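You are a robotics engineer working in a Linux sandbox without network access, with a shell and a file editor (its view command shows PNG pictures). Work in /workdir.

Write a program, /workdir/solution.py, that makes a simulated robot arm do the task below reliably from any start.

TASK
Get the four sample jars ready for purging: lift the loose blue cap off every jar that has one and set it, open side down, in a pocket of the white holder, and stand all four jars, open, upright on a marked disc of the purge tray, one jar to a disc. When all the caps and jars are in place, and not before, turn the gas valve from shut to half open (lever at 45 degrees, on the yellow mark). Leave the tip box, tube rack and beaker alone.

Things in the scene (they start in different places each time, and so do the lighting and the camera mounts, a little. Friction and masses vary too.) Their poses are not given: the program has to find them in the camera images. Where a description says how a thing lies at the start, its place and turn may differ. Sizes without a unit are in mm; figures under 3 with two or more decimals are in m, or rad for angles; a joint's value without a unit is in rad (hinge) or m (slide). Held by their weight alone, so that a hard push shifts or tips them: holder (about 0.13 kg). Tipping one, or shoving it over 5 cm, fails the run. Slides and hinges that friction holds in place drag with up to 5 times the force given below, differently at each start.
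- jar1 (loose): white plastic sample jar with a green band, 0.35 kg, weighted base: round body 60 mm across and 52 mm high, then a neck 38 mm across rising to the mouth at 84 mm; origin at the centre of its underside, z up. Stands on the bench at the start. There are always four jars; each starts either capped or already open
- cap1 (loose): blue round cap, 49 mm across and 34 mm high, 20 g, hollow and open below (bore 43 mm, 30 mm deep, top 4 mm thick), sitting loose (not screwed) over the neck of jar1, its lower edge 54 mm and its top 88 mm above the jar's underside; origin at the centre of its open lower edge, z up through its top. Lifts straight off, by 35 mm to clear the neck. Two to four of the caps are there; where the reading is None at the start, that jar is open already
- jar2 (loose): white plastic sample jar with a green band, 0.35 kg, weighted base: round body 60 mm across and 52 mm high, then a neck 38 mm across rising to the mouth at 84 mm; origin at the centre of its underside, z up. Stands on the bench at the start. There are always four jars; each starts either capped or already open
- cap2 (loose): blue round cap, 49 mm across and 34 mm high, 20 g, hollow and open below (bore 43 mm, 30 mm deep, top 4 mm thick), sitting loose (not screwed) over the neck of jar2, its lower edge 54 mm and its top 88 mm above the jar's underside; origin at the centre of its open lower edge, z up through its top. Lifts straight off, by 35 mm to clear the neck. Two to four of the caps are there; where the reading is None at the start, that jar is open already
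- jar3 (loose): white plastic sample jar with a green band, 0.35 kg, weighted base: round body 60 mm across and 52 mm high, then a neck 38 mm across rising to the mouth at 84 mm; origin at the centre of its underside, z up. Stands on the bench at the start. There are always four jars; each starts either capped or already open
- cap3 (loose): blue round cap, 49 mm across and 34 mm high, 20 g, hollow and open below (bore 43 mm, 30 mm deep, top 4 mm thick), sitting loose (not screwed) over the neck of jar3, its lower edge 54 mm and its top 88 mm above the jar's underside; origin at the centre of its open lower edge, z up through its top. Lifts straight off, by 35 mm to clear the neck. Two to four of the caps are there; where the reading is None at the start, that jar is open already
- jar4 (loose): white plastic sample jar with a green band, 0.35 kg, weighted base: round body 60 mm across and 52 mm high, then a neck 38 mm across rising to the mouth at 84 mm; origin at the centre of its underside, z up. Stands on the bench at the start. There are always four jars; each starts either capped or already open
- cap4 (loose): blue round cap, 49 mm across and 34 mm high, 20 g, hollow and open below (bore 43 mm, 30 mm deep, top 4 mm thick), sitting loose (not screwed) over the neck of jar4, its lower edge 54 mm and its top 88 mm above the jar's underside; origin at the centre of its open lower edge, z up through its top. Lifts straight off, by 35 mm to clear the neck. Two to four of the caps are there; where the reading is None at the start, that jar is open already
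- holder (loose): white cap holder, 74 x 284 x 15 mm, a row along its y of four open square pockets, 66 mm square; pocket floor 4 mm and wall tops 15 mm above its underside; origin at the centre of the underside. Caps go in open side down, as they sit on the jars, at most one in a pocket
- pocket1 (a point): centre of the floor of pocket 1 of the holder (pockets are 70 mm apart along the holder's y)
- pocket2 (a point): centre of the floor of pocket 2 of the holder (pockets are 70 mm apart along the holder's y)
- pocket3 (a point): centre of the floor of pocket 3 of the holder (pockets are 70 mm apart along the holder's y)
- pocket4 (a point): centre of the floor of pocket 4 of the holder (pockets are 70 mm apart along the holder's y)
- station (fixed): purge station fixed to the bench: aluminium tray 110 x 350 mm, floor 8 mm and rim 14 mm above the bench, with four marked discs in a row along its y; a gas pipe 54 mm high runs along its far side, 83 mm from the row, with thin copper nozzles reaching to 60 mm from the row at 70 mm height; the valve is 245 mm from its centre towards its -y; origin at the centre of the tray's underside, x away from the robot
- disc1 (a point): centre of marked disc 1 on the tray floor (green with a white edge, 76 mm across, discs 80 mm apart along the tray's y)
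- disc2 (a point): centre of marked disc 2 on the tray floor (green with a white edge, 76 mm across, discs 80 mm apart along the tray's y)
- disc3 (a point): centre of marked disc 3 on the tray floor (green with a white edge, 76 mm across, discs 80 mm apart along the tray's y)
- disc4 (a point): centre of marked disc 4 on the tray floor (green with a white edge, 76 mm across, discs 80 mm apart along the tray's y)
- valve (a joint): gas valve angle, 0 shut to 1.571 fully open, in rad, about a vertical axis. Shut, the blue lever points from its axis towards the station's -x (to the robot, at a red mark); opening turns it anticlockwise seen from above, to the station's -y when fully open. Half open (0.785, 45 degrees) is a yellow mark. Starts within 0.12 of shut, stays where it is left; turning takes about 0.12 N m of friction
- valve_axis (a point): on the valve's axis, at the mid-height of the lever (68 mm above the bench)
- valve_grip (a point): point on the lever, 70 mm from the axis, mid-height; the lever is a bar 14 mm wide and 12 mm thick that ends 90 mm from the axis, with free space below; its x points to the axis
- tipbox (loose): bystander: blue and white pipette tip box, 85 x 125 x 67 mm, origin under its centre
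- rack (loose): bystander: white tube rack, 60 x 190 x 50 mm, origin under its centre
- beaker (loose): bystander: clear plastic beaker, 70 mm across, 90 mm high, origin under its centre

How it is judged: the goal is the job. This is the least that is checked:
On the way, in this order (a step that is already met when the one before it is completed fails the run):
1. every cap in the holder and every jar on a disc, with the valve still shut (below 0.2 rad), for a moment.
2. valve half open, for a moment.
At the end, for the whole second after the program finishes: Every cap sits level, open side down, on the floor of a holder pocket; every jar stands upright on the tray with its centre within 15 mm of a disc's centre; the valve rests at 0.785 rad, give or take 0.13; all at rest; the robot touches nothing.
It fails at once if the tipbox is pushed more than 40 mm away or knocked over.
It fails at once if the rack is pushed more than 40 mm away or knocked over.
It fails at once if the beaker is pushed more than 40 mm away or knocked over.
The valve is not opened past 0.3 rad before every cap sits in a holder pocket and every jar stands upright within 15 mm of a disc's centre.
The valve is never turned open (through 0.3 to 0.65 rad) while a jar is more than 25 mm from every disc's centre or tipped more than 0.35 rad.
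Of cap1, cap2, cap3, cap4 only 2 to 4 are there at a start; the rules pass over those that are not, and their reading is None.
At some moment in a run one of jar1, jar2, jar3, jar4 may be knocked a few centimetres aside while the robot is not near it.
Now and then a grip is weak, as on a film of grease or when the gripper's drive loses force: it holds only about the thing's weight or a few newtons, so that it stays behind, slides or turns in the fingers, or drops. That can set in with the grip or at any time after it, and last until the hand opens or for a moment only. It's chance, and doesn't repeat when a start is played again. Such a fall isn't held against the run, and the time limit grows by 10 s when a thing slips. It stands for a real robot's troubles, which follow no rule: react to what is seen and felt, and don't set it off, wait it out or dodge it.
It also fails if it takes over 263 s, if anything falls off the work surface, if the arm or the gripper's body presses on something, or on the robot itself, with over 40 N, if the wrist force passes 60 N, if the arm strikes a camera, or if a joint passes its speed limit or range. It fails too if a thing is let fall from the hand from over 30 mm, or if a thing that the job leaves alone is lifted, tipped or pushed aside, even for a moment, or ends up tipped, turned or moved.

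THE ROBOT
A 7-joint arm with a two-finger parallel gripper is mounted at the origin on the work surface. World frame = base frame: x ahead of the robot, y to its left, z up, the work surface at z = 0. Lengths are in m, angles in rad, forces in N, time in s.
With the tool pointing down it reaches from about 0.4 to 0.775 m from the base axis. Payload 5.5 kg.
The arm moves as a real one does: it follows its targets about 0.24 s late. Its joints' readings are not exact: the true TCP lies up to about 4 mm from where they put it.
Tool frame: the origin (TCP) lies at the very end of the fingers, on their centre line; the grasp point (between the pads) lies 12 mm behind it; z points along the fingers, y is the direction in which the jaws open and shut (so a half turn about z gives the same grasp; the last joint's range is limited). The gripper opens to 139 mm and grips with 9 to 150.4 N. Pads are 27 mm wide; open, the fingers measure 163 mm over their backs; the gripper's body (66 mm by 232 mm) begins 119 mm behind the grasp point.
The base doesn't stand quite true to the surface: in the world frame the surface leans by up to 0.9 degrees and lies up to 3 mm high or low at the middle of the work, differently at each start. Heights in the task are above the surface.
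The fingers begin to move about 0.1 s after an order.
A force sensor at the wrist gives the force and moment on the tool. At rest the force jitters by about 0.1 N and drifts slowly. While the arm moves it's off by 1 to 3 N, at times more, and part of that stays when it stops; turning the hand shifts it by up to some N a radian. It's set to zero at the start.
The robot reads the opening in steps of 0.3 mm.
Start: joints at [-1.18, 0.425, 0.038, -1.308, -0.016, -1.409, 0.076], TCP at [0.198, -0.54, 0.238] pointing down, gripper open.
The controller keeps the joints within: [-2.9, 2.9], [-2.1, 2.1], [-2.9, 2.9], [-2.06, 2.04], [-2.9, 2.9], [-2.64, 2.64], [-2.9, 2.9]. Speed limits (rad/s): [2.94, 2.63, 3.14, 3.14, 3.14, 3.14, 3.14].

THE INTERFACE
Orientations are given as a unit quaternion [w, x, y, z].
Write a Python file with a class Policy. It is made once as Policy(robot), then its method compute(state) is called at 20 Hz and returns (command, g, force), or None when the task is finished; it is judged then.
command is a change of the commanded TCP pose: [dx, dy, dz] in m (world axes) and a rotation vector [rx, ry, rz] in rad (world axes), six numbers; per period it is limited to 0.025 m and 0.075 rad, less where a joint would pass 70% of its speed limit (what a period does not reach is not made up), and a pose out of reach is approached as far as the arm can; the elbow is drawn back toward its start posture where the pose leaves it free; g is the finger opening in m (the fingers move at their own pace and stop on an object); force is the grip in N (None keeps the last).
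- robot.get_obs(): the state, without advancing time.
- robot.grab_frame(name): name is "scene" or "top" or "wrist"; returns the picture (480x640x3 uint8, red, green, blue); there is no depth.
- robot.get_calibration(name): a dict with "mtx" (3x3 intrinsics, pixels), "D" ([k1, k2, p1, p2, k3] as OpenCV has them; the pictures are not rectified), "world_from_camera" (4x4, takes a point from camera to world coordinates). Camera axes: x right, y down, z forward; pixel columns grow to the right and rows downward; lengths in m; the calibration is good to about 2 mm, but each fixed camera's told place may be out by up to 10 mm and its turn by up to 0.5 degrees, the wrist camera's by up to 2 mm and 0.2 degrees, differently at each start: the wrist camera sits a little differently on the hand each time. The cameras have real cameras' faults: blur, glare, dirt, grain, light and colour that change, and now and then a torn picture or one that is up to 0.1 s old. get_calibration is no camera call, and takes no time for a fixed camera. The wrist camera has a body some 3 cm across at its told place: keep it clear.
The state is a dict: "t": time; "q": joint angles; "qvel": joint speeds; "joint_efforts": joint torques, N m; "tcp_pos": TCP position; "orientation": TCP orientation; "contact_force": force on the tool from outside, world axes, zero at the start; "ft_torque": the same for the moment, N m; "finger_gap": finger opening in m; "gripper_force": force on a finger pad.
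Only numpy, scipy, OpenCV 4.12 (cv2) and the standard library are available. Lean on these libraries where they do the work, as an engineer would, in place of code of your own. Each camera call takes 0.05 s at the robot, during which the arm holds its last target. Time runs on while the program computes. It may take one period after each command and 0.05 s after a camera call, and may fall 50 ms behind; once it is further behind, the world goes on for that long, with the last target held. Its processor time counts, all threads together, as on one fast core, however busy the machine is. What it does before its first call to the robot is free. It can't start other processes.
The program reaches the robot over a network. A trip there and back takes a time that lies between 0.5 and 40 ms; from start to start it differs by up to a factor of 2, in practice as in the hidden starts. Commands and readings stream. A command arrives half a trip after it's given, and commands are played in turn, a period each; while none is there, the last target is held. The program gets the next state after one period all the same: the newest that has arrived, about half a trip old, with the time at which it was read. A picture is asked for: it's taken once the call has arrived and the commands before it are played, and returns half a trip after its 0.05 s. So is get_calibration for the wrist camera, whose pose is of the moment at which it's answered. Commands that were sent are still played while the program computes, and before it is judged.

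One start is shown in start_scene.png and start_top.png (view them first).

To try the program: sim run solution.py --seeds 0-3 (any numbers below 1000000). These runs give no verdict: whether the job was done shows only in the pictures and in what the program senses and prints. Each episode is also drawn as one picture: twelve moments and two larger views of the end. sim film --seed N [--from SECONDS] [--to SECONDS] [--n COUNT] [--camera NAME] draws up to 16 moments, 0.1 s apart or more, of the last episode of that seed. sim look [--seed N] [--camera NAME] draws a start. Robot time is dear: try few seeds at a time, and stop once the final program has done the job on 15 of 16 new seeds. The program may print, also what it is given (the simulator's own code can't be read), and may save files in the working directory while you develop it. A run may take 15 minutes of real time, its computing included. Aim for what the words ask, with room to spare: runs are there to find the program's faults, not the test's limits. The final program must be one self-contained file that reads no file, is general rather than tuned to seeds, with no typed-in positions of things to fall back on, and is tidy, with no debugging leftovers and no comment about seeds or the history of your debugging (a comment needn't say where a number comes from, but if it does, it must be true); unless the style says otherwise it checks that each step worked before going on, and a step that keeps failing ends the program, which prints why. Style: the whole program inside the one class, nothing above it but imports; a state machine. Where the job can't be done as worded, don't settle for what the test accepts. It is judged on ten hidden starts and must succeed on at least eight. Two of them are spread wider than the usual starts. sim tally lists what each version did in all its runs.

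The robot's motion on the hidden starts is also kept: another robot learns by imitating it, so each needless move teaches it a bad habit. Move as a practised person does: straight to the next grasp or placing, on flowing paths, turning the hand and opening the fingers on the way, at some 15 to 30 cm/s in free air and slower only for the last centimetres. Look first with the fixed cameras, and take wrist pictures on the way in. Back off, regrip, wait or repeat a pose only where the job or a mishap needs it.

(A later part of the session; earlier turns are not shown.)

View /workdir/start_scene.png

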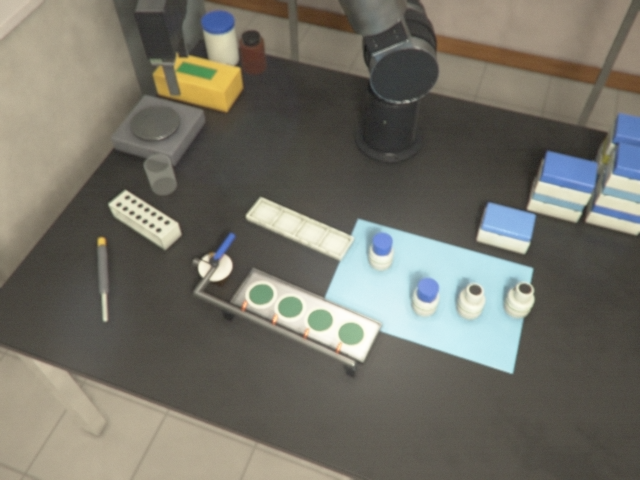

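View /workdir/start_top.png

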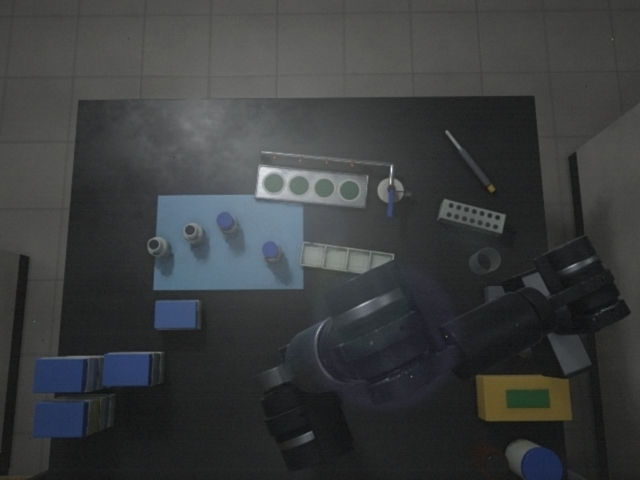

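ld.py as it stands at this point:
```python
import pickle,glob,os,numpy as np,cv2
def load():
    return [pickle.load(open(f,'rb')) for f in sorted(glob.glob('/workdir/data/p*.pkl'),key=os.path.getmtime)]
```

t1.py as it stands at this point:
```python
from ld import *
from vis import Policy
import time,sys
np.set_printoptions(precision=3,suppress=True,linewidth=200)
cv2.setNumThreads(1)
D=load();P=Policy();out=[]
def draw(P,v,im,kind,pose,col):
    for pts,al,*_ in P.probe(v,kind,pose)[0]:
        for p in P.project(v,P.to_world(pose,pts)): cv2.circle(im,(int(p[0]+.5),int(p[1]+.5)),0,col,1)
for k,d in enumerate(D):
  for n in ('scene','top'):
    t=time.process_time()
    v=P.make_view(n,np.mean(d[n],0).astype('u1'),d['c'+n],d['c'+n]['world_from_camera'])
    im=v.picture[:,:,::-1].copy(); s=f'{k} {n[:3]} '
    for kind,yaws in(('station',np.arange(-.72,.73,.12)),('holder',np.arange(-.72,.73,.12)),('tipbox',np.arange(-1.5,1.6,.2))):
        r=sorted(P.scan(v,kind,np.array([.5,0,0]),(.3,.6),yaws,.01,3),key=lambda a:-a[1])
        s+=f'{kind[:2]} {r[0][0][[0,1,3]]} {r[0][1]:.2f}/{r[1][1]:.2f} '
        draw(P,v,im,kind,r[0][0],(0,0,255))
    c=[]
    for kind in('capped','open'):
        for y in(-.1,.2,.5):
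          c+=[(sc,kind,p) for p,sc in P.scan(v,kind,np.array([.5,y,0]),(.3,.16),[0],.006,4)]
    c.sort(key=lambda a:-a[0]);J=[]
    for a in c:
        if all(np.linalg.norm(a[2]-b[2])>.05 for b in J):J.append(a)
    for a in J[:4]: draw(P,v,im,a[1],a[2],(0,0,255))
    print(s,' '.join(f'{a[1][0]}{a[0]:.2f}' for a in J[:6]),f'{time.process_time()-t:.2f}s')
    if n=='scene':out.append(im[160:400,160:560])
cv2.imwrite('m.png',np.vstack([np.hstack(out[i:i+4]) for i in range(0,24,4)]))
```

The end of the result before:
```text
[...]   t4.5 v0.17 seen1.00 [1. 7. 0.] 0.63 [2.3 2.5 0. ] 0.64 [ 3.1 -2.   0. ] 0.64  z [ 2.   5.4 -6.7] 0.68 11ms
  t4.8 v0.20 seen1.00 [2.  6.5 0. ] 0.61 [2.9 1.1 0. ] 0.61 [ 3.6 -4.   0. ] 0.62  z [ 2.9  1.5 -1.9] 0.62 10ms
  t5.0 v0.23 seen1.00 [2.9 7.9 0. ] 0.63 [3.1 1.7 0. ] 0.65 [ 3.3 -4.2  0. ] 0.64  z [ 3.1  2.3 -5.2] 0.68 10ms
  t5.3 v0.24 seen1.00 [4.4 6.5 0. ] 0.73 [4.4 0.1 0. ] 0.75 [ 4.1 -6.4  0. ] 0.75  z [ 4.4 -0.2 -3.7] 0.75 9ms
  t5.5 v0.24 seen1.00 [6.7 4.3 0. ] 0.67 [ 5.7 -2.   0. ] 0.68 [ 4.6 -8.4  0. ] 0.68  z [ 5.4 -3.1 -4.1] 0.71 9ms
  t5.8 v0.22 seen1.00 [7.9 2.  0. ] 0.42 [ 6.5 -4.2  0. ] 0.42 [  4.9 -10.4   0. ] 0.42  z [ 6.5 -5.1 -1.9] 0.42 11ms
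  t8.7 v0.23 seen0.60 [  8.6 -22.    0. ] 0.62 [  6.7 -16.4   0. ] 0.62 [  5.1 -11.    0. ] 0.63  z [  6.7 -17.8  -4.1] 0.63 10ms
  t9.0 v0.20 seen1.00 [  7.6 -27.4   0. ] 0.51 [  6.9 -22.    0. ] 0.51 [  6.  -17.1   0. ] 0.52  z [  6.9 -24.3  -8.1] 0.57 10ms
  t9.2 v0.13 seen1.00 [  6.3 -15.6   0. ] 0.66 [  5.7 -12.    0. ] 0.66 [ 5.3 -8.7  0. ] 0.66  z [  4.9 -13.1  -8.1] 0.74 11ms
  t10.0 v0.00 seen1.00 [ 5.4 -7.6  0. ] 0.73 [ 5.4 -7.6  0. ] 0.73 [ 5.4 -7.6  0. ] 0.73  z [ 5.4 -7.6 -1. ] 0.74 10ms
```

```bash
cd /workdir; cat > solution.py <<'E'
from collections import deque
from types import GeneratorType, SimpleNamespace

import cv2
import numpy as np
from scipy import ndimage
from scipy.spatial.transform import Rotation


class Policy:
    """Uncaps four jars, stands them on the purge tray and half opens the gas valve.

    A state machine: each state_* method does one step and returns the name of the next state;
    the states that move yield one command per period. Things are found by matching their
    outlines to image edges, first with the fixed cameras, then with the wrist camera on the way.
    A pose is (x, y, z, yaw) in the world frame.
    """

    # Sizes of the things, m.
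    JAR_R, JAR_SHOULDER, NECK_R, MOUTH_R, JAR_TOP = 0.030, 0.052, 0.019, 0.015, 0.084
    CAP_R, CAP_H, CAP_SEAT = 0.0245, 0.034, 0.054
    HOLDER_HALF, HOLDER_FLOOR, HOLDER_TOP = (0.037, 0.142), 0.004, 0.015
    POCKET_Y = (-0.105, -0.035, 0.035, 0.105)
    TRAY_HALF, TRAY_FLOOR, TRAY_TOP = (0.055, 0.175), 0.008, 0.014
    GREEN_R, DISC_Y = 0.030, (-0.12, -0.04, 0.04, 0.12)
    VALVE_Y, LEVER_END, LEVER_HALF, LEVER_TOP, LEVER_GRIP = -0.245, 0.090, 0.007, 0.074, 0.070
    TIPBOX_HALF, TIPBOX_TOP = (0.0425, 0.0625), 0.067
    HALF_OPEN = np.pi / 4

    # The hand, and how it holds a thing: height of the fingertips above the thing's origin.
    PAD_HALF, FINGER_THICK = 0.0135, 0.012
    GRIPS = {
        "cap": SimpleNamespace(width=0.049, height=0.018, top=0.034, radius=0.0245, force=15.0),
        "open": SimpleNamespace(width=0.038, height=0.062, top=0.084, radius=0.030, force=40.0),
    }

    # Motion.
    DT, SPEED, ACCEL, TURN_RATE, CREEP = 0.05, 0.27, 0.8, 0.9, 0.025
    INNER_REACH = 0.42
    MAX_TRIES = 6

    # Vision: colour mixes (of red, green, blue) in which edges are taken, and the usual
    # score of a true match, by which scores are divided.
    TINTS = {"light": (1, 0, 0), "blue": (0, -1, 1), "green": (-0.5, 1, -0.5), "warm": (1, 0, -1)}
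    USUAL = {"capped": 0.62, "open": 0.45, "cap": 0.7, "station": 0.7, "holder": 0.65,
             "tipbox": 0.7, "lever": 0.7}
    WRIST_ROWS = 306

    def __init__(self, robot):
        self.robot = robot
        self.cameras = {}
        self.obs = None
        self.history = deque(maxlen=40)
        self.fixtures = {}
        self.things = []
        self.target = None
        self.held = None
        self.valve_angle = 0.0
        self.valve_tries = 0
        self.gap, self.force = 0.07, 20.0
        self.state, self.activity = "survey", None

    def compute(self, state):
        self.note(state)
        while self.state != "end":
            if self.activity is None:
                outcome = getattr(self, "state_" + self.state)()
                if not isinstance(outcome, GeneratorType):
                    self.state = outcome
                    continue
                self.activity = outcome
            try:
                return next(self.activity)
            except StopIteration as finished:
                self.state, self.activity = finished.value, None
        return None

    # ------------------------------------------------------------------ states

    def state_survey(self):
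        """Find everything with the fixed cameras."""
        self.resync()
        for name in ("scene", "top", "wrist"):
            self.add_camera(name)
        for _ in range(self.MAX_TRIES):
            missing = self.survey()
            if not missing:
                return "choose"
        return self.give_up(f"the fixed cameras do not show {missing}")

    def state_choose(self):
        """Pick the next job: a stray cap, a jar that is off its disc, the nearest jar, the valve."""
        todo = [thing for thing in self.things if not self.in_place(thing)]
        if not todo:
            return "reach_lever" if abs(self.valve_angle - self.HALF_OPEN) > 0.07 else "withdraw"
        tray = self.fixtures["station"].pose
        self.target = min(todo, key=lambda thing: (
            thing.kind != "cap", self.distance(thing.pose, tray) - 0.05 * (thing is self.target)))
        self.target.tries += 1
        if self.target.tries > self.MAX_TRIES:
            return self.give_up(f"the {self.describe(self.target)} could not be put in its place")
        return "reach"

    def state_reach(self):
        """Bring the open fingers round the cap or the neck, correcting by wrist pictures."""
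        thing, begun = self.target, self.obs["t"]
        yaw = self.pose[3]

        def opening():
            return self.grip_for(thing).width + 0.024

        def goal():
            nonlocal yaw
            height = self.grip_for(thing).height + (self.CAP_SEAT if thing.kind == "capped" else 0)
            place = thing.pose[:3] + (0, 0, height)
            yaw = self.best_yaw(place, opening(), yaw, thing)
            return np.r_[place, yaw]

        outcome = yield from self.travel(goal, lambda: self.confirmed(thing, begun), opening, 0.03, 0.038)
        if outcome == "unsure":
            return "search"
        if outcome == "touch":
            print(f"bumped into something at the {self.describe(thing)}")
            return "choose"
        return "choose" if self.in_place(thing) else "grasp"

    def state_grasp(self):
        """Close the fingers and check by their gap what is between them."""
        thing = self.target
        grip = self.grip_for(thing)
        yield from self.close(grip.force)
        if abs(self.obs["finger_gap"] - grip.width) > 0.005:
            print(f"missed the {self.describe(thing)}")
            yield from self.open(grip.width + 0.02)
            thing.sightings.clear()
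            return "choose"
        self.source = None
        if thing.kind == "capped":
            thing.kind, thing.tries, self.source = "open", thing.tries - 1, thing
            thing = self.new_thing("cap", thing.pose + (0, 0, self.CAP_SEAT, 0))
            self.things.append(thing)
        self.held = thing
        thing.offset, thing.sag = None, 0.0
        self.look_wrist()
        if thing.offset is None:
            thing.offset = np.zeros(2)
        return "carry"

    def state_carry(self):
        """Carry the thing to its pocket or disc and lower it until it is felt to stand."""
        thing = self.held
        grip = self.grip_for(thing)
        fixture, index = self.destination(thing)
        yaw = self.pose[3]

        def goal():
            nonlocal yaw
            place = self.places(thing)[index] + (0, 0, grip.height)
            yaw = self.best_yaw(place, grip.width + 0.012, yaw, thing)
            return np.r_[self.to_world(np.r_[place, yaw], np.r_[-thing.offset, 0]), yaw]

        lift, drop = (0.042, 0.03) if self.source else (0.015, 0.025)
        outcome = yield from self.travel(goal, lambda: fixture.confirmed, lambda: 0.0, lift, drop, touch_down=True)
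        if outcome == "lost":
            return "lost"
        if outcome == "unsure":
            print("the wrist camera does not show the place: going by the fixed cameras")
        thing.pose = np.r_[self.places(thing)[index], 0]
        return "release"

    def state_release(self):
        thing, self.held = self.held, None
        thing.sightings.clear()
        thing.released = self.obs["t"]
        yield from self.open(self.grip_for(thing).width + 0.012, look=True)
        return "choose"

    def state_lost(self):
        """The thing has left the fingers: note where."""
        thing, self.held = self.held, None
        print(f"the {self.describe(thing)} slipped out of the fingers")
        thing.pose = np.r_[self.tcp[:2], 0, 0]
        thing.sightings.clear()
        self.target = thing
        return "search"

    def state_search(self):
        thing = self.target
        yield from self.travel(lambda: np.r_[thing.pose[:2], 0.18, self.pose[3]], lambda: True, lambda: 0.1, 0.02, 0)
        self.look_wrist()
        self.look_fixed()
        return self.give_up("search")

    def state_reach_lever(self):
        """Bring the fingers round the lever, checking caps and jars on the way."""
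        begun = self.obs["t"]
        self.valve_tries += 1
        if self.valve_tries > self.MAX_TRIES:
            return self.give_up("the valve could not be set to half open")
        lever = self.fixtures["lever"]
        lever.views.clear()
        lever.confirmed = False
        self.target = lever
        outcome = yield from self.travel(lambda: self.lever_grip(self.valve_angle), lambda: lever.confirmed,
                                         lambda: 0.04, 0.03, 0.03)
        if outcome == "touch":
            return "choose"
        return "turn"

    def state_turn(self):
        """Grip the lever, check once more that all is in place, and swing it to the yellow mark."""
        self.target = None
        yield from self.close(20.0, look=True)
        gripped = abs(self.obs["finger_gap"] - 2 * self.LEVER_HALF) < 0.005
        if gripped and all(self.in_place(thing) for thing in self.things):
            start = self.valve_angle
            slack = self.pose - self.lever_grip(start)
            steps = 8 + int(22 * abs(self.HALF_OPEN - start))
            for share in np.linspace(0, 1, steps + 1)[1:]:
                self.valve_angle = start + (self.HALF_OPEN - start) * self.ease(share)
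                yield self.command(self.lever_grip(self.valve_angle) + slack * (1 - share))
            yield from self.settle(0.001)
        yield from self.open(0.034)
        return "choose"

    def state_withdraw(self):
        """Rise clear, and check the lever and everything else a last time."""
        lever = self.fixtures["lever"]
        lever.views.clear()
        self.target = lever
        above = np.r_[self.pose[:2], 0.125, self.pose[3]]
        yield from self.travel(lambda: above, lambda: True, lambda: 0.04, 0, 0)
        self.look_wrist()
        self.look_fixed()
        self.target = None
        if abs(self.valve_angle - self.HALF_OPEN) > 0.07 or not all(self.in_place(t) for t in self.things):
            return "choose"
        print(f"done: caps and jars in place, valve at {self.valve_angle:.2f} rad")
        return "end"

    @staticmethod
    def give_up(reason):
        print("stopped:", reason)
        return "end"

    # ------------------------------------------------------------------ what is where

    @staticmethod
    def new_thing(kind, pose):
        """A jar (kind "capped" or "open") or a cap that is off its jar (kind "cap")."""
        return SimpleNamespace(kind=kind, pose=np.array(pose, float), sightings=deque(maxlen=3), tries=0)

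    @staticmethod
    def describe(thing):
        return f"{'cap' if thing.kind == 'cap' else 'jar'} at {np.round(thing.pose[:2], 2)}"

    def grip_for(self, thing):
        return self.GRIPS["open" if thing.kind == "open" else "cap"]

    def places(self, thing):
        """Centres of the pockets (for a cap) or of the discs (for a jar)."""
        if thing.kind == "cap":
            return self.to_world(self.fixtures["holder"].pose, [(0, y, self.HOLDER_FLOOR) for y in self.POCKET_Y])
        return self.to_world(self.fixtures["station"].pose, [(0, y, self.TRAY_FLOOR) for y in self.DISC_Y])

    def in_place(self, thing):
        return thing.kind != "capped" and self.distance(self.places(thing), thing.pose).min() < 0.011

    def destination(self, thing):
        """Of the nearest free places that will be needed, the farthest: later things pass over none."""
        places, is_cap = self.places(thing), thing.kind == "cap"
        others = [other for other in self.things if other is not thing]
        room = np.min([self.distance(places, other.pose) for other in others], axis=0)
        free = np.flatnonzero(room >= min(0.06, room.max()))
        free = free[np.argsort(self.distance(places[free], thing.pose))]
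        later = sum(other.kind == "capped" if is_cap else other.kind != "cap" and not self.in_place(other)
                    for other in others)
        if self.distance(places[free[0]], thing.pose) < 0.05:
            later = 0
        return self.fixtures["holder" if is_cap else "station"], free[min(later, len(free) - 1)]

    def lever_pose(self, angle):
        station = self.fixtures["station"].pose
        return np.r_[self.to_world(station, (0, self.VALVE_Y, 0)), station[3] + angle]

    def lever_grip(self, angle):
        pose = self.lever_pose(angle)
        return np.r_[self.to_world(pose, (-self.LEVER_GRIP, 0, self.LEVER_TOP - 0.016)), pose[3]]

    def obstacles(self, skip):
        """Upright rounded boxes, a row each: x, y, yaw, half length, half width, radius, top."""
        station, holder, tipbox = (self.fixtures[name].pose for name in ("station", "holder", "tipbox"))
        lever = self.lever_pose(self.valve_angle)
        boxes = [(station, (0, 0), self.TRAY_HALF, 0, self.TRAY_TOP),
                 (station, (0.078, -0.035), (0.018, 0.22), 0, 0.074),
                 (holder, (0, 0), self.HOLDER_HALF, 0, self.HOLDER_TOP),
                 (tipbox, (0, 0), self.TIPBOX_HALF, 0, self.TIPBOX_TOP)]
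        if skip is not self.fixtures["lever"]:
            boxes += [(lever, (0, 0), (0, 0), 0.045, self.LEVER_TOP),
                      (lever, (-self.LEVER_END / 2, 0), (self.LEVER_END / 2, self.LEVER_HALF), 0, self.LEVER_TOP)]
        for thing in self.things:
            if thing is skip:
                continue
            if thing.kind == "cap":
                tiers = [(self.CAP_R, self.CAP_H)]
            else:
                tiers = [(self.JAR_R, self.JAR_SHOULDER),
                         (self.CAP_R, self.CAP_SEAT + self.CAP_H) if thing.kind == "capped" else (self.NECK_R, self.JAR_TOP)]
            boxes += [(thing.pose, (0, 0), (0, 0), radius, top) for radius, top in tiers]
        return np.array([[*self.to_world(pose, (*centre, 0))[:2], pose[3], *half, radius, pose[2] + top]
                         for pose, centre, half, radius, top in boxes])

    @staticmethod
    def room(points, boxes):
        """Horizontal distance from each point to each box (last axis)."""
        dx, dy = points[..., 0, None] - boxes[:, 0], points[..., 1, None] - boxes[:, 1]
        c, s = np.cos(boxes[:, 2]), np.sin(boxes[:, 2])
        return np.hypot(np.maximum(np.abs(c * dx + s * dy) - boxes[:, 3], 0),
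                        np.maximum(np.abs(c * dy - s * dx) - boxes[:, 4], 0)) - boxes[:, 5]

    def best_yaw(self, place, opening, current, thing):
        """The turn of the hand nearest to the current one that leaves the fingers room."""
        outward = np.arctan2(place[1], place[0])
        yaws = current + np.arange(-31, 32) * 0.1
        yaws = yaws[np.abs(yaws - outward) < 2.1]
        boxes = self.obstacles(thing)
        boxes = boxes[boxes[:, 6] > place[2] - 0.012]
        backs = self.grid((-self.PAD_HALF, 0, self.PAD_HALF), (-1, 1)) * (1, opening / 2 + self.FINGER_THICK) @ (1, 1j)
        backs = backs * np.exp(1j * yaws[:, None])
        room = self.room(np.stack([backs.real, backs.imag], -1) + place[:2], boxes).min(axis=(1, 2))
        return yaws[np.argmax(np.minimum(room, 0.02) - 0.005 * np.abs(yaws - current))]

    # ------------------------------------------------------------------ motion

    def note(self, obs):
        self.obs = obs
        turn = Rotation.from_quat(obs["orientation"], scalar_first=True)
        self.tcp = np.array(obs["tcp_pos"])
        self.history.append(SimpleNamespace(t=obs["t"], tcp=self.tcp, turn=turn, lift=obs["contact_force"][2]))

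    def resync(self):
        """With the arm at rest, take the measured pose as the commanded one."""
        self.turn = self.history[-1].turn
        x_axis = self.turn.apply((1, 0, 0))
        outward = np.arctan2(self.tcp[1], self.tcp[0])
        self.pose = np.r_[self.tcp, outward + self.wrap(np.arctan2(x_axis[1], x_axis[0]) - outward)]

    def command(self, pose):
        """One period's command towards a pose with the tool pointing down."""
        move = pose[:3] - self.pose[:3]
        move *= 0.024 / max(np.linalg.norm(move), 0.024)
        spin = (Rotation.from_euler("xz", (np.pi, pose[3])) * self.turn.inv()).as_rotvec()
        spin *= 0.072 / max(np.linalg.norm(spin), 0.072)
        self.turn = Rotation.from_rotvec(spin) * self.turn
        self.pose = self.pose + np.r_[move, spin[2]]
        return np.r_[move, spin], self.gap, self.force

    def settle(self, tolerance):
        for _ in range(10):
            if np.linalg.norm(self.tcp - self.pose[:3]) < tolerance:
                return
            yield self.command(self.pose)

    def close(self, force, look=False):
        self.gap, self.force = 0.0, force
        if look:
            yield self.command(self.pose)
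            self.look_fixed()
        for period in range(25):
            before = self.obs["finger_gap"]
            yield self.command(self.pose)
            if period > 3 and before - self.obs["finger_gap"] < 0.0004:
                return

    def open(self, gap, look=False):
        self.gap = gap
        yield self.command(self.pose)
        if look:
            self.look_fixed()
        for _ in range(20):
            if self.obs["finger_gap"] > gap - 0.005:
                return
            yield self.command(self.pose)

    def arch(self, start, goal, lift, drop):
        """Poses along a path: straight up by lift, across with rounded corners, straight down by drop."""
        span = self.distance(start, goal)
        if span < 0.002:
            return np.linspace(start, goal, 60)
        corner, rise = min(0.09 / span, 0.5), min(0.03, span / 2)
        up, down = start[2] + lift, goal[2] + drop
        first, last = up + (rise if lift else 0), down + rise
        if not self.held:
            last = max(last, 0.115)
        t = np.linspace(0, 1, 25)[1:-1, None]
        blend = np.hstack([(1 - t) ** 2, 2 * t * (1 - t), t ** 2])
        leave, arrive = (corner, first + corner * (last - first)), (1 - corner, last - corner * (last - first))
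        share, z = np.vstack([np.linspace((0, start[2]), (0, up), 10), blend @ [(0, up), (0, first), leave],
                              np.linspace(leave, arrive, 50), blend @ [arrive, (1, last), (1, down)],
                              np.linspace((1, down), (1, goal[2]), 20)]).T
        path = start + share[:, None] * (goal - start)
        path[:, 2] = z
        path[:, 3] = start[3] + self.ease(np.clip(share / 0.97, 0, 1)) * (goal[3] - start[3])
        radii, bulge = np.linalg.norm(path[:, :2], axis=1), 4 * share * (1 - share)
        least = np.interp(share, (0, 1), np.minimum(radii[[0, -1]], self.INNER_REACH))
        path[:, :2] *= (1 + bulge * np.max((least - radii) / (bulge + 0.01)) / radii)[:, None]
        return path

    def plan(self, goal, lift, drop, opening):
        """The lowest arch on which the fingers and their load clear everything, and its speeds."""
        boxes = self.obstacles(self.held)
        radius, below = np.hypot(self.PAD_HALF, opening / 2 + self.FINGER_THICK), 0.0
        if self.held:
            grip = self.grip_for(self.held)
            radius, below = max(radius, grip.radius), grip.height
        for _ in range(16):
            path = self.arch(self.pose, goal, lift, drop)
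            from_start, from_goal = self.distance(path, self.pose), self.distance(path, goal)
            away = np.minimum(from_start, from_goal)
            near = self.room(path, boxes) < radius + np.minimum(away, 0.025)[:, None]
            low = path[:, 2, None] - below < boxes[:, 6] + np.minimum(0.008 + away / 2, 0.025)[:, None]
            blocked = (near & low).any(axis=1) & (away > 0.004)
            if not blocked.any():
                break
            lift += 0.01 * np.any(blocked & (from_start < 2 * from_goal))
            drop += 0.01 * np.any(blocked & (from_goal < 2 * from_start))
        steps = np.diff(path, axis=0) * (1, 1, 1, self.SPEED / self.TURN_RATE)
        length = np.r_[0, np.cumsum(np.maximum(np.linalg.norm(steps[:, :3], axis=1), np.abs(steps[:, 3])) + 1e-9)]
        along = np.linspace(0, length[-1], 3 + int(length[-1] / 0.003))
        path = np.column_stack([np.interp(along, length, column) for column in path.T])
        bend = np.linalg.norm(np.gradient(np.gradient(path[:, :3], along, axis=0), along, axis=0), axis=1)
        limit = np.minimum(self.SPEED ** 2, 1.3 * self.ACCEL / (bend + 1e-6))
        braking = np.minimum.accumulate((limit + 2 * self.ACCEL * along)[::-1])[::-1] - 2 * self.ACCEL * along
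        return along, path, np.sqrt(braking)

    def travel(self, goal, ready, opening, lift, drop, touch_down=False):
        """Flow to goal(), which wrist pictures keep correcting; the last drop waits for ready().

        Returns "there", "touch" (something pushed back from below), "lost" (the fingers are
        empty) or "unsure" (ready() stayed false).
        """
        if self.tcp[2] > 0.13:
            lift = 0.0
        begin, aim = self.pose.copy(), goal()
        along, path, speeds = self.plan(aim, lift, drop, opening() or self.obs["finger_gap"])
        end, gate = along[-1], along[-1] - drop
        s = speed = waited = 0.0
        wanted, eased, shift = np.zeros(4), np.zeros(4), np.zeros(4)
        since_picture, cleared = 0, drop == 0
        while True:
            if self.held and self.obs["finger_gap"] < self.grip_for(self.held).width - 0.006:
                return "lost"
            if s > gate and self.pushed_back(2.5 if touch_down else 8.0):
                yield self.command(np.r_[self.pose[:2], self.tcp[2], self.pose[3]])
                return "touch"
            if s >= end + (0.02 if touch_down else -1e-4):
                yield from self.settle(0.004)
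                return "there"
            risen = self.tcp[2] > begin[2] + 0.7 * lift or s > 0.1
            if risen:
                self.gap = opening()

            # A picture holds the arm for a period, so the steps before and after it are longer.
            interval = 4 if end - s < 0.3 else 6
            looking = risen and s < end - 0.012
            since_picture = min(since_picture + 1, interval - (not looking) * 2)
            if since_picture == interval:
                self.look_wrist()
                since_picture = 0
                if s < gate + 0.005:
                    wanted = goal() - aim
            dt = self.DT * (1.5 if looking and since_picture in (0, interval - 1) else 1)
            eased += 0.4 * (wanted - eased)
            shift += np.clip(0.4 * (eased - shift), (-0.006, -0.006, -0.006, -0.04), (0.006, 0.006, 0.006, 0.04))

            if not cleared and s > gate - 0.03:
                cleared = ready() and np.all(np.abs(wanted - shift) < (0.003, 0.003, 0.003, 0.1))
                waited += dt
                if not cleared and waited > 2.5:
                    if not self.held:
                        return "unsure"
                    cleared = True
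            limit = min(speed + self.ACCEL * dt, np.interp(s + speed * dt, along, speeds))
            if touch_down:
                limit = min(limit, self.CREEP + 4 * max(end - 0.008 - self.held.sag - s, 0))
            else:
                limit = min(limit, 0.02 + np.sqrt(self.ACCEL * (end - s)))
            if not cleared:
                limit = min(limit, np.sqrt(1.5 * self.ACCEL * max(gate - s, 0)))
            speed = limit
            s = min(s + speed * dt, gate if not cleared else end + 0.02 * touch_down)
            pose = np.array([np.interp(s, along, column) for column in path.T])
            pose[2] -= max(s - end, 0)
            yield self.command(pose + shift)

    def pushed_back(self, force):
        lifts = [past.lift for past in self.history]
        return lifts[-1] - np.median(lifts[-12:-2]) > force

    # ------------------------------------------------------------------ looking

    def add_camera(self, name):
        calibration = self.robot.get_calibration(name)
        matrix, mount = np.array(calibration["mtx"]), np.array(calibration["world_from_camera"])
        if name == "wrist":
            mount = np.linalg.inv(self.tool_frame(self.obs["t"])) @ mount
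        maps = cv2.initUndistortRectifyMap(matrix, np.array(calibration["D"]), None, matrix, (640, 480), cv2.CV_16SC2)
        self.cameras[name] = SimpleNamespace(matrix=matrix, mount=mount, maps=maps, station=None)

    def tool_frame(self, t):
        """The measured tool frame at a time in the recent past."""
        before = next((past for past in reversed(self.history) if past.t <= t), self.history[0])
        after = next((past for past in self.history if past.t > t), before)
        share = (t - before.t) / (after.t - before.t) if after.t > before.t else 0.0
        frame = np.eye(4)
        frame[:3, :3] = (before.turn * (before.turn.inv() * after.turn) ** share).as_matrix()
        frame[:3, 3] = before.tcp + share * (after.tcp - before.tcp)
        return frame

    def take_view(self, name, frames=1):
        camera = self.cameras[name]
        pictures = [cv2.medianBlur(self.robot.grab_frame(name), 3) for _ in range(frames)]
        self.note(self.robot.get_obs())
        picture = pictures[0] if frames == 1 else np.uint8(np.mean(pictures, axis=0))
        picture = cv2.remap(picture, *camera.maps, cv2.INTER_LINEAR, borderMode=cv2.BORDER_REPLICATE)
        view = SimpleNamespace(name=name, t=self.obs["t"] - self.DT, fields={}, base=np.eye(4))
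        if name == "wrist":
            picture, view.base = picture[:self.WRIST_ROWS], self.tool_frame(view.t)
        view.picture = np.float32(picture)
        view.free = np.pad(np.ones(np.subtract(picture.shape[:2], 8), np.uint8), 4)
        self.aim_view(view)
        return view

    def aim_view(self, view):
        """Set the view's projection; a fixed camera is shifted so that it agrees about the station."""
        camera = self.cameras[view.name]
        frame = view.base @ camera.mount
        if camera.station is not None:
            frame[:2, 3] += self.fixtures["station"].pose[:2] - camera.station[:2]
        view.eye, view.matrix = frame[:3, 3], camera.matrix @ np.linalg.inv(frame)[:3]

    def mask_out(self, view, corners, heights):
        """Exclude the image of a prism that is given in the tool frame."""
        points = np.vstack([np.c_[corners, np.full(len(corners), z)] for z in heights])
        pixels = self.project(view, points @ view.base[:3, :3].T + view.base[:3, 3])
        cv2.fillConvexPoly(view.free, cv2.convexHull(np.int32(pixels)), 0)

    def survey(self):
        """Locate the fixtures and the jars; returns what is missing, if anything."""
        centre, reach = np.array([0.5, 0, 0, 0]), (0.32, 0.6)
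        yaws = np.arange(-7, 8) * 0.12
        for camera in self.cameras.values():
            camera.station = None
        found = [(view, *self.scan(view, "station", centre, reach, 0.01, 3, yaws)[0])
                 for view in (self.take_view("scene", 2), self.take_view("top", 2))]
        _, best, best_score = max(found, key=lambda f: f[2])
        if best_score < 0.5:
            return "the purge station"
        found = [f for f in found if f[2] > 0.4 and self.distance(f[1], best) < 0.05]
        self.add_fixture("station", np.mean([pose for _, pose, _ in found], axis=0))
        views = [view for view, _, _ in found]
        for view, pose, _ in found:
            self.cameras[view.name].station = pose
            self.aim_view(view)
        taken = [(self.fixtures["station"].pose, self.TRAY_HALF)]

        def candidates(kind, centres, reach, step, yaws=(0,)):
            boxes = np.array([[*pose[[0, 1, 3]], *half, 0, 0] for pose, half in taken])
            poses = [pose for view in views for middle in centres
                     for pose, _ in self.scan(view, kind, middle, reach, step, 4, yaws)]
            for pose in poses:
                if self.room(pose, boxes).min() > 0.015:
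                    fits = [self.fit([view], kind, pose, 0.002) for view in views]
                    scores = [max(score, 0.01) for _, score in fits]
                    yield (max(scores) + 0.3 * min(scores), kind,
                           np.average([p for p, _ in fits], axis=0, weights=np.power(scores, 4)))

        for kind, half, turns in (("holder", self.HOLDER_HALF, yaws), ("tipbox", self.TIPBOX_HALF, np.arange(-8, 8) * 0.2)):
            score, _, pose = max(candidates(kind, [centre], reach, 0.01, turns), key=lambda c: c[0], default=(0, 0, 0))
            if score < 0.5:
                return "the " + kind
            self.add_fixture(kind, pose)
            taken.append((pose, half))
        self.add_fixture("lever", self.lever_pose(0))
        tiles = [centre + (0, y, 0, 0) for y in (-0.1, 0.2, 0.5)]
        jars = [c for kind in ("capped", "open") for c in candidates(kind, tiles, (reach[0], 0.16), 0.006)]
        self.things = []
        for score, kind, pose in sorted(jars, key=lambda c: -c[0]):
            if score > 0.5 and len(self.things) < 4 and all(self.distance(pose, t.pose) > 0.05 for t in self.things):
                self.things.append(self.new_thing(kind, pose))
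        return None if len(self.things) == 4 else "four jars"

    def add_fixture(self, kind, pose):
        self.fixtures[kind] = SimpleNamespace(pose=pose, views=deque(maxlen=6), confirmed=False)

    def look_fixed(self):
        """See with the scene camera whether a jar has been knocked aside."""
        name = "scene" if self.cameras["scene"].station is not None else "top"
        view = self.take_view(name)
        for thing in self.things:
            if thing.kind != "cap" and self.distance(thing.pose, self.tcp) > 0.06:
                sighting = self.spot(view, thing, thing.kind, 0.07)
                if sighting and sighting[1] > 0.65 and self.distance(sighting[0], thing.pose) > 0.014:
                    thing.pose = sighting[0]
                    thing.sightings.clear()

    def look_wrist(self):
        """Take a wrist picture and bring everything that it shows up to date."""
        view = self.take_view("wrist")
        for side in (-1, 1):
            centre = (0, side * (self.obs["finger_gap"] + self.FINGER_THICK) / 2)
            self.mask_out(view, self.rectangle((self.PAD_HALF + 0.003, self.FINGER_THICK / 2 + 0.003), centre), (0.002, -0.1))
        if self.held:
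            self.watch_load(view)
        for kind in ("station", "holder", "tipbox"):
            self.track_fixture(view, kind)
        if self.target is self.fixtures["lever"]:
            self.track_lever(view)
        for thing in self.things:
            if thing is not self.held:
                self.track_thing(view, thing)

    def watch_load(self, view):
        """Measure where the held thing sits between the fingers, then mask it out."""
        thing, grip = self.held, self.grip_for(self.held)
        hand = np.r_[view.base[:3, 3] - (0, 0, grip.height), np.arctan2(view.base[1, 0], view.base[0, 0])]
        pose, score = self.scan(view, thing.kind, hand, (0.012, 0.012), 0.002, 1, (hand[3],))[0]
        if score > 0.45:
            offset = self.to_local(hand, pose[:3])[:2]
            if thing.offset is None:
                thing.offset = offset
            thing.seen_offset = offset
        self.mask_out(view, self.circle(grip.radius + 0.004), (grip.height - grip.top, grip.height))

    def track_fixture(self, view, kind):
        fixture = self.fixtures[kind]
        if kind == "station":
            for thing in self.things:
                if thing is not self.held and thing.kind != "cap" and self.in_place(thing):
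                    return
        if self.probe(view, kind, fixture.pose)[1] < 0.45:
            return
        fixture.views.append(view)
        pose, score = self.fit(fixture.views, kind, fixture.pose, 0.002 if fixture.confirmed else 0.008)
        if score > 0.5:
            fixture.pose, fixture.confirmed = pose, len(fixture.views) > 2

    def track_lever(self, view):
        lever = self.fixtures["lever"]
        pose = self.lever_pose(self.valve_angle)
        if self.probe(view, "lever", pose)[1] < 0.6:
            return
        pose, score = self.scan(view, "lever", pose, (0.008, 0.008), 0.002, 1, pose[3] + np.arange(-4, 5) * 0.05)[0]
        if score > 0.5:
            tip = self.to_local(self.lever_pose(0), self.to_world(pose, (-self.LEVER_GRIP, 0, 0)))
            lever.views.append(np.arctan2(-tip[1], -tip[0]))
            self.valve_angle = np.median(list(lever.views)[-3:])
            lever.confirmed = len(lever.views) > 1
            lever.pose = pose

    def track_thing(self, view, thing):
        if self.probe(view, thing.kind, thing.pose)[1] < 0.6:
            return
        sighting = self.spot(view, thing, thing.kind, 0.06)
        if thing.kind != "cap" and not (sighting and sighting[1] > 0.6):
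            other = "open" if thing.kind == "capped" else "capped"
            second = self.spot(view, thing, other, 0.06)
            if second and second[1] > 0.8:
                thing.kind, sighting = other, second
        if sighting and sighting[1] > (0.45 if self.distance(sighting[0], thing.pose) < 0.025 else 0.7):
            thing.sightings.append((view.t, sighting[0]))
            recent = [pose for t, pose in thing.sightings if t > view.t - 1.2]
            if len(recent) > 1:
                thing.pose = np.median(recent + recent[-1:] * (len(recent) == 2), axis=0)

    def spot(self, view, thing, kind, reach):
        """The best match near the thing that is not one of the other things."""
        others = [other for other in self.things if other is not thing and other is not self.held
                  and (other.kind == "cap") == (kind == "cap")]
        for pose, score in self.scan(view, kind, thing.pose, (reach, reach), 0.004, 2):
            if all(self.distance(pose, other.pose) > max(0.04, self.distance(pose, thing.pose)) for other in others):
                return pose, score
        return None

    def confirmed(self, thing, since):
        """Whether two wrist pictures of this approach agree with where the thing is taken to be."""
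        return sum(t > since and self.distance(pose, thing.pose) < 0.003 for t, pose in thing.sightings) > 1

    # ------------------------------------------------------------------ outline matching

    def model(self, kind, eye):
        """A thing's edges as seen from eye: (edges, tint, sign, weight) for each part.

        The sign is 1 where the tint is stronger inside the outline, -1 where outside, 0 for either.
        """
        def ring(radius, low, high, y=0.0, corners=20):
            return self.outline(self.circle(radius, corners) + (0, y), low, high, eye, 0.02)

        if kind == "cap":
            return [(ring(self.CAP_R, 0, self.CAP_H), "blue", 1, 1.0)]
        if kind == "capped":
            top = self.CAP_SEAT + self.CAP_H
            body = self.unhidden(ring(self.JAR_R, 0, self.JAR_SHOULDER), self.CAP_R, top, eye)
            return [(ring(self.CAP_R, self.CAP_SEAT, top), "blue", 1, 0.8), (body, "light", 0, 0.2)]
        if kind == "open":
            top = self.JAR_TOP
            body = self.unhidden(ring(self.JAR_R, 0, self.JAR_SHOULDER), self.NECK_R, top, eye)
            mouth = ring(self.MOUTH_R, top, top)
            return [(mouth, "light", -1, 0.3), (mouth, "light", 0, 0.15), (ring(self.NECK_R, top, top), "light", 1, 0.15),
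                    (body, "light", 0, 0.2), (body, "warm", 1, 0.2)]
        if kind == "station":
            discs = [ring(self.GREEN_R, self.TRAY_FLOOR, self.TRAY_FLOOR, y, 12) for y in self.DISC_Y]
            return [(np.vstack(discs), "green", 1, 1.0)]
        if kind == "holder":
            rim = self.rectangle(self.HOLDER_HALF)
            edges = [self.outline(rim, low, self.HOLDER_TOP, eye, 0.024) for low in (0, self.HOLDER_TOP)]
            return [(np.vstack(edges), "light", 1, 1.0)]
        if kind == "tipbox":
            lid = self.outline(self.rectangle(self.TIPBOX_HALF), self.TIPBOX_TOP - 0.012, self.TIPBOX_TOP, eye, 0.02)
            return [(lid, "warm", -1, 1.0)]
        bar = self.rectangle((0.04, self.LEVER_HALF), (0.04 - self.LEVER_END, 0))
        return [(self.outline(bar, self.LEVER_TOP - 0.012, self.LEVER_TOP, eye, 0.005), "blue", 1, 1.0)]

    @staticmethod
    def outline(corners, low, high, eye, spacing):
        """Silhouette of an upright prism seen from eye: rows of a point and its anticlockwise tangent."""
        ends = np.roll(corners, -1, axis=0)
        side, to_eye = ends - corners, eye[:2] - corners
        z = np.where(side[:, 1] * to_eye[:, 0] > side[:, 0] * to_eye[:, 1], low, high)[:, None]
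        loop = np.hstack([corners, z, ends, z]).reshape(-1, 3)
        steps = np.roll(loop, -1, axis=0) - loop
        counts = np.ceil(np.linalg.norm(steps, axis=1) / spacing).astype(int)
        index = np.repeat(np.arange(len(loop)), counts)
        share = (np.arange(len(index)) - (np.cumsum(counts) - counts)[index] + 0.5) / counts[index]
        return np.hstack([loop[index] + share[:, None] * steps[index], steps[index]])

    def unhidden(self, edges, radius, top, eye):
        """The edges of a jar's body that its neck or cap does not hide."""
        z, points = np.linspace(self.JAR_SHOULDER, top, 4)[:, None, None], edges[:, :3]
        on_ray = points[:, :2] + (eye[:2] - points[:, :2]) * (z - points[:, 2:]) / (eye[2] - points[:, 2:])
        return edges[np.linalg.norm(on_ray, axis=2).min(axis=0) > radius + 0.002]

    def edge_field(self, view, tint, coarse):
        """Gradients of one tint, scaled so that faint and strong edges count much alike."""
        if (tint, coarse) not in view.fields:
            if coarse:
                field = cv2.GaussianBlur(self.edge_field(view, tint, False), (7, 7), 1.5)
            else:
                image = cv2.GaussianBlur(cv2.transform(view.picture, np.float32([self.TINTS[tint]])), (5, 5), 1.0)
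                gx, gy = (cv2.Sobel(image, -1, dx, 1 - dx, scale=0.125) for dx in (1, 0))
                size = cv2.magnitude(gx, gy)
                scale = cv2.dilate(size, np.ones((5, 5))) + np.float32(1 + 3 * np.median(size[::8, ::8]))
                field = cv2.merge([gx / scale, gy / scale])
            view.fields[tint, coarse] = field
        return view.fields[tint, coarse]

    def probe(self, view, kind, pose):
        """The model's visible edges in a view, and the share of the model that they make up.

        Each part's basis maps a change (1, dx, dy, dyaw, bloom) to homogeneous pixels; bloom is
        the number of pixels by which overexposure has pushed the edges out or in.
        """
        parts, seen, turn = [], 0.0, view.matrix[:, :3].T
        for edges, tint, sign, weight in self.model(kind, self.to_local(pose, view.eye)):
            points = self.to_world(pose, edges[:, :3])
            pixels = self.project(view, points)
            keep = view.free[tuple(np.clip(np.int32(pixels[:, ::-1]), 0, np.subtract(view.free.shape, 1)).T)] > 0
            if not keep.any():
                continue
            points, weight = points[keep], weight / len(edges)
            along = self.project(view, self.to_world(pose, edges[keep, :3] + 0.1 * edges[keep, 3:])) - pixels[keep]
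            along /= np.linalg.norm(along, axis=1, keepdims=True) + 1e-9
            basis = np.zeros((5, len(points), 3), np.float32)
            basis[0], basis[1], basis[2] = points @ turn + view.matrix[:, 3], turn[0], turn[1]
            basis[3] = (points - pose[:3])[:, 1::-1] * (-1, 1) @ turn[:2]
            basis[4, :, :2] = along[:, ::-1] * (-1, 1) * basis[0, :, 2:] * sign * (1 if tint == "light" else -1)
            parts.append((np.ascontiguousarray(basis.T), np.float32(along), tint, sign, weight))
            seen += weight * len(points)
        return parts, seen

    def score(self, view, parts, changes, coarse):
        """How well the image's edges follow the model's, for each row (dx, dy, dyaw, bloom)."""
        changes = np.float32(np.vstack([np.ones(len(changes)), changes.T]))
        total = np.zeros(changes.shape[1])
        for basis, along, tint, sign, weight in parts:
            u, v, w = basis @ changes
            gx, gy = cv2.split(cv2.remap(self.edge_field(view, tint, coarse), u / w, v / w, cv2.INTER_LINEAR))
            across = gx * along[:, 1:] - gy * along[:, :1]
            skew = np.abs(gx * along[:, :1] + gy * along[:, 1:])
            total += weight * (sign * across - 0.5 * skew if sign else np.abs(across) - skew).sum(axis=0)
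        return total

    def fit(self, views, kind, pose, step):
        """Refine a pose in several views at once on ever finer grids; a true match scores about 1."""
        probes = [self.probe(view, kind, pose) for view in views]
        seen = sum(share for _, share in probes)
        if seen < 0.3:
            return pose, 0.0
        turns = (0,) if kind in ("cap", "capped", "open") else (-1, 0, 1)
        pattern = self.grid(range(-2, 3), range(-2, 3), turns, (-1, 0, 1))
        change = np.zeros(4)
        while True:
            changes = change + pattern * (step, step, min(10 * step, 0.03), 0.7 * (step < 0.003))
            changes[:, 3] = np.clip(changes[:, 3], -0.7, 2.1)
            scores = sum(self.score(view, parts, changes, step > 0.003) for view, (parts, _) in zip(views, probes))
            scores /= seen * self.USUAL[kind]
            best = np.argmax(scores - 1.5 * np.hypot(*changes[:, :2].T))
            change, step = changes[best], step / 2
            if step < 0.0004:
                return pose + np.insert(change[:3], 2, 0), scores[best]

    def scan(self, view, kind, centre, reach, step, count, yaws=(0,)):
        """The best few (pose, score) on a grid round a centre, best first."""
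        xs, ys = (np.arange(-r, r + step / 2, step) for r in reach)
        changes = self.grid(xs, ys, (0,), (0,))
        scores = np.array([self.score(view, self.probe(view, kind, np.r_[centre[:3], yaw])[0], changes, True)
                           for yaw in yaws])
        best = scores.max(axis=0).reshape(len(xs), len(ys))
        peaks = np.flatnonzero(best == ndimage.maximum_filter(best, 7))
        peaks = peaks[np.argsort(-best.flat[peaks])[:count]]
        poses = [np.r_[centre[:2] + changes[i, :2], centre[2], yaws[scores[:, i].argmax()]] for i in peaks]
        return sorted((self.fit([view], kind, pose, max(step / 2.5, 0.0016)) for pose in poses), key=lambda f: -f[1])

    # ------------------------------------------------------------------ geometry

    @staticmethod
    def project(view, points):
        pixels = points @ view.matrix[:, :3].T + view.matrix[:, 3]
        return pixels[:, :2] / pixels[:, 2:]

    @staticmethod
    def to_world(pose, points):
        c, s = np.cos(pose[3]), np.sin(pose[3])
        return np.asarray(points) @ np.array([[c, s, 0], [-s, c, 0], [0, 0, 1]]) + pose[:3]

    @staticmethod
    def to_local(pose, points):
        c, s = np.cos(pose[3]), np.sin(pose[3])
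        return (np.asarray(points) - pose[:3]) @ np.array([[c, -s, 0], [s, c, 0], [0, 0, 1]])

    @staticmethod
    def distance(a, b):
        """Horizontal distance."""
        return np.linalg.norm(a[..., :2] - b[..., :2], axis=-1)

    @staticmethod
    def circle(radius, corners=20):
        """A polygon whose sides touch the circle."""
        angles = np.arange(corners) * 2 * np.pi / corners
        return radius / np.cos(np.pi / corners) * np.column_stack([np.cos(angles), np.sin(angles)])

    @staticmethod
    def rectangle(half, centre=(0, 0)):
        return np.array([(1, 1), (-1, 1), (-1, -1), (1, -1)]) * half + centre

    @staticmethod
    def grid(*axes):
        return np.stack(np.meshgrid(*axes, indexing="ij"), axis=-1).reshape(-1, len(axes))

    @staticmethod
    def ease(share):
        return share * share * (3 - 2 * share)

    @staticmethod
    def wrap(angle):
        return (angle + np.pi) % (2 * np.pi) - np.pi
E
cat > t3.py <<'E'
from ld import *
from solution import Policy
import time,sys
np.set_printoptions(precision=3,suppress=True,linewidth=200)
cv2.setNumThreads(1)
class Rb:
    def __init__(s,d):s.d=d;s.i=0
    def grab_frame(s,n):s.i+=1;return s.d[n][s.i%3]
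    def get_calibration(s,n):return s.d['c'+n]
    def get_obs(s):return s.d['st']
for k,d in enumerate(load()):
    P=Policy(Rb(d));P.note(d['st']);t=time.process_time();r=P.state_survey()
    print(k,r,f'{time.process_time()-t:.2f}',*[f.pose[[0,1,3]] for f in list(P.fixtures.values())[:3]],*[t.kind[0]+str(t.pose[:2]) for t in P.things])
E
OMP_NUM_THREADS=1 python3 t3.py
cat > tail.py <<'E'


import pickle as _pk, time as _tm, os as _os, traceback as _tb
_Base = Policy
class _Rec:
    def __init__(s, r): s.r=r; s.ev=[]
    def grab_frame(s,n):
        im=s.r.grab_frame(n); s.ev.append(('im',n,im)); return im
    def get_obs(s):
        o=s.r.get_obs(); s.ev.append(('obs',o)); return o
    def get_calibration(s,n):
        c=s.r.get_calibration(n); s.ev.append(('cal',n,c)); return c
class Policy(_Base):
    def __init__(s, robot):
        s.rec=_Rec(robot); super().__init__(s.rec); s.log=[]; s.last=None
        np.set_printoptions(precision=3,suppress=True,linewidth=200)
    def inject(s,c): return c
    def compute(s, st):
        s.rec.ev.append(('st',st)); t0=_tm.process_time()
        try: c=super().compute(st)
        except Exception: _tb.print_exc(file=__import__('sys').stdout); c=None
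        if c is not None: c=s.inject(c)
        s.log.append(dict(st=st,c=c,state=s.state,pose=s.pose.copy(),cpu=_tm.process_time()-t0,
            things=[(t.kind,t.pose.copy()) for t in s.things],fix={k:f.pose.copy() for k,f in s.fixtures.items()},valve=s.valve_angle,
            held=None if s.held is None else (s.held.kind,getattr(s.held,'offset',None),getattr(s.held,'seen_offset',None),getattr(s.held,'sag',0))))
        if c is None:
            tag=f'{int(_tm.time())%1000000}_{_os.getpid()}'
            seq=[];[seq.append(f"{l['state']}@{l['st']['t']:.1f}") for a,l in zip([None]+s.log,s.log) if a is None or a['state']!=l['state']]
            print(tag,' '.join(x for x in seq if x[:4] not in('gras','rele')))
            _pk.dump((s.log,s.rec.ev),open(f'/workdir/runs/{tag}.pkl','wb'))
        return c
E
mkdir -p runs; cat > go.sh <<'E'
#!/bin/bash
cd /workdir; cat solution.py tail.py $2 > dev.py; sim run dev.py --seeds $1
E
chmod +x go.sh; df -h . | tail -1
```

```text
0 choose 0.60 [0.658 0.149 0.107] [ 0.519 -0.211 -0.112] [ 0.241  0.366 -0.205] c[0.381 0.282] c[0.528 0.285] c[0.532 0.164] c[0.511 0.423]
1 choose 0.62 [ 0.687 -0.033 -0.12 ] [ 0.477 -0.104 -0.011] [ 0.281  0.345 -0.252] o[0.524 0.289] c[0.622 0.326] c[0.561 0.44 ] c[0.429 0.2  ]
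2 choose 0.60 [ 0.678 -0.002 -0.105] [ 0.417 -0.186 -0.198] [0.223 0.354 0.01 ] o[0.417 0.119] c[0.462 0.289] c[0.562 0.279] c[0.352 0.28 ]
3 choose 0.57 [ 0.607 -0.    -0.098] [ 0.392 -0.207 -0.225] [0.242 0.364 0.083] o[0.45  0.177] c[0.487 0.033] c[0.417 0.38 ] c[0.543 0.355]
4 choose 0.53 [ 0.526 -0.064  0.02 ] [ 0.367 -0.291 -0.19 ] [0.304 0.42  0.137] o[0.386 0.301] o[0.435 0.399] c[0.488 0.174] c[0.494 0.316]
5 choose 0.63 [ 0.693  0.013 -0.053] [ 0.524 -0.093 -0.237] [ 0.286  0.4   -0.148] o[0.46  0.106] o[0.377 0.218] c[0.597 0.314] c[0.498 0.276]
6 choose 0.57 [ 0.659 -0.026 -0.02 ] [ 0.515 -0.077 -0.133] [0.262 0.393 0.405] o[0.481 0.176] c[0.529 0.447] c[0.445 0.336] c[0.542 0.346]
7 choose 0.59 [ 0.646 -0.015  0.07 ] [ 0.434 -0.101 -0.135] [ 0.289  0.411 -0.057] c[0.638 0.293] c[0.406 0.159] c[0.495 0.154] c[0.526 0.388]
8 choose 0.59 [ 0.684  0.015 -0.068] [ 0.438 -0.205  0.025] [0.262 0.342 0.082] c[0.57  0.016] c[0.39  0.315] c[0.432 0.422] c[0.579 0.278]
9 choose 0.56 [0.655 0.039 0.068] [ 0.533 -0.143  0.052] [ 0.284  0.341 -0.209] o[0.398 0.393] c[0.435 0.202] c[0.493 0.364] c[0.527 0.272]
10 choose 0.54 [ 0.602  0.009 -0.09 ] [ 0.459 -0.267  0.028] [0.252 0.417 0.067] o[0.473 0.17 ] c[0.5   0.345] o[0.626 0.355] c[0.452 0.071]
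11 choose 0.32 [ 0.678 -0.005 -0.11 ] [ 0.411 -0.1   -0.215] [ 0.274  0.395 -0.3  ] c[0.646 0.263] c[0.568 0.045] c[0.479 0.3  ] c[0.387 0.299]
12 choose 0.61 [ 0.679  0.014 -0.087] [ 0.498 -0.187 -0.217] [ 0.269  0.346 -0.263] c[0.423 0.208] c[0.368 0.315] c[0.54  0.263] c[0.479 0.362]
13 choose 0.65 [ 0.621  0.031 -0.055] [ 0.409 -0.178 -0.252] [0.269 0.39  0.27 ] c[0.447 0.036] c[0.469 0.151] c[0.534 0.398] c[0.503 0.307]
14 choose 0.52 [0.647 0.006 0.092] [ 0.5   -0.224 -0.007] [ 0.278  0.427 -0.217] c[0.49  0.014] c[0.521 0.263] c[0.435 0.132] c[0.544 0.406]
15 choose 0.53 [ 0.572 -0.001 -0.107] [ 0.421 -0.094 -0.132] [0.282 0.392 0.112] o[0.393 0.388] c[0.447 0.201] c[0.412 0.117] c[0.483 0.365]
16 choose 0.56 [ 0.605  0.063 -0.035] [ 0.433 -0.27   0.028] [ 0.265  0.388 -0.045] c[0.482 0.27 ] c[0.427 0.4  ] c[0.464 0.123] c[0.401 0.201]
17 choose 0.56 [ 0.632 -0.043 -0.028] [ 0.469 -0.146 -0.047] [ 0.286  0.344 -0.078] c[0.634 0.281] c[0.446 0.172] c[0.451 0.077] c[0.434 0.31 ]
18 choose 0.56 [ 0.686  0.073 -0.105] [ 0.482 -0.166 -0.066] [ 0.326  0.377 -0.46 ] c[0.489 0.035] c[0.608 0.402] c[0.501 0.443] c[0.579 0.15 ]
19 choose 0.60 [ 0.684 -0.012 -0.103] [ 0.532 -0.155 -0.068] [ 0.243  0.34  -0.052] o[0.509 0.201] c[0.464 0.474] c[0.347 0.351] c[0.468 0.319]
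20 choose 0.62 [0.551 0.02  0.003] [ 0.431 -0.192  0.077] [0.271 0.36  0.323] o[0.413 0.158] c[0.423 0.021] c[0.566 0.271] c[0.381 0.331]
21 choose 0.58 [ 0.563  0.112 -0.1  ] [ 0.382 -0.281 -0.217] [0.235 0.434 0.163] o[0.364 0.308] c[0.486 0.456] c[0.405 0.215] c[0.489 0.357]
22 choose 0.56 [ 0.579 -0.072  0.03 ] [ 0.404 -0.241  0.022] [ 0.248  0.412 -0.093] c[0.451 0.048] c[0.592 0.301] c[0.371 0.351] c[0.495 0.264]
23 choose 0.59 [ 0.627  0.088 -0.103] [ 0.415 -0.139 -0.187] [ 0.238  0.408 -0.198] c[0.338 0.313] c[0.544 0.319] c[0.456 0.407] c[0.51  0.075]
/dev/vda        252G  2.5G   79G   4% /
```

```bash
cd /workdir; python3 - <<'E'
s=open('solution.py').read()
s=s.replace("""        span = self.distance(start, goal)
        if span < 0.002:
            return np.linspace(start, goal, 60)
""","""        span = self.distance(start, goal) + 1e-6
""")
open('solution.py','w').write(s)
E
time ./go.sh 2
```

```text
seed 2: stopped at 13.79 s: the force at the wrist passed 60 N (13.79 s, 0.62 s of it while the program computed)
  peaks (forces smoothed over 0.04 s; joint_speed as a share of its limit): {'wrist_N': 60.01, 'joint_speed': 0.23}
seed 2 drawn, picture: /workdir/pics/film_28_2.png
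1 run

real	0m31.943s
user	0m0.039s
sys	0m0.004s
```

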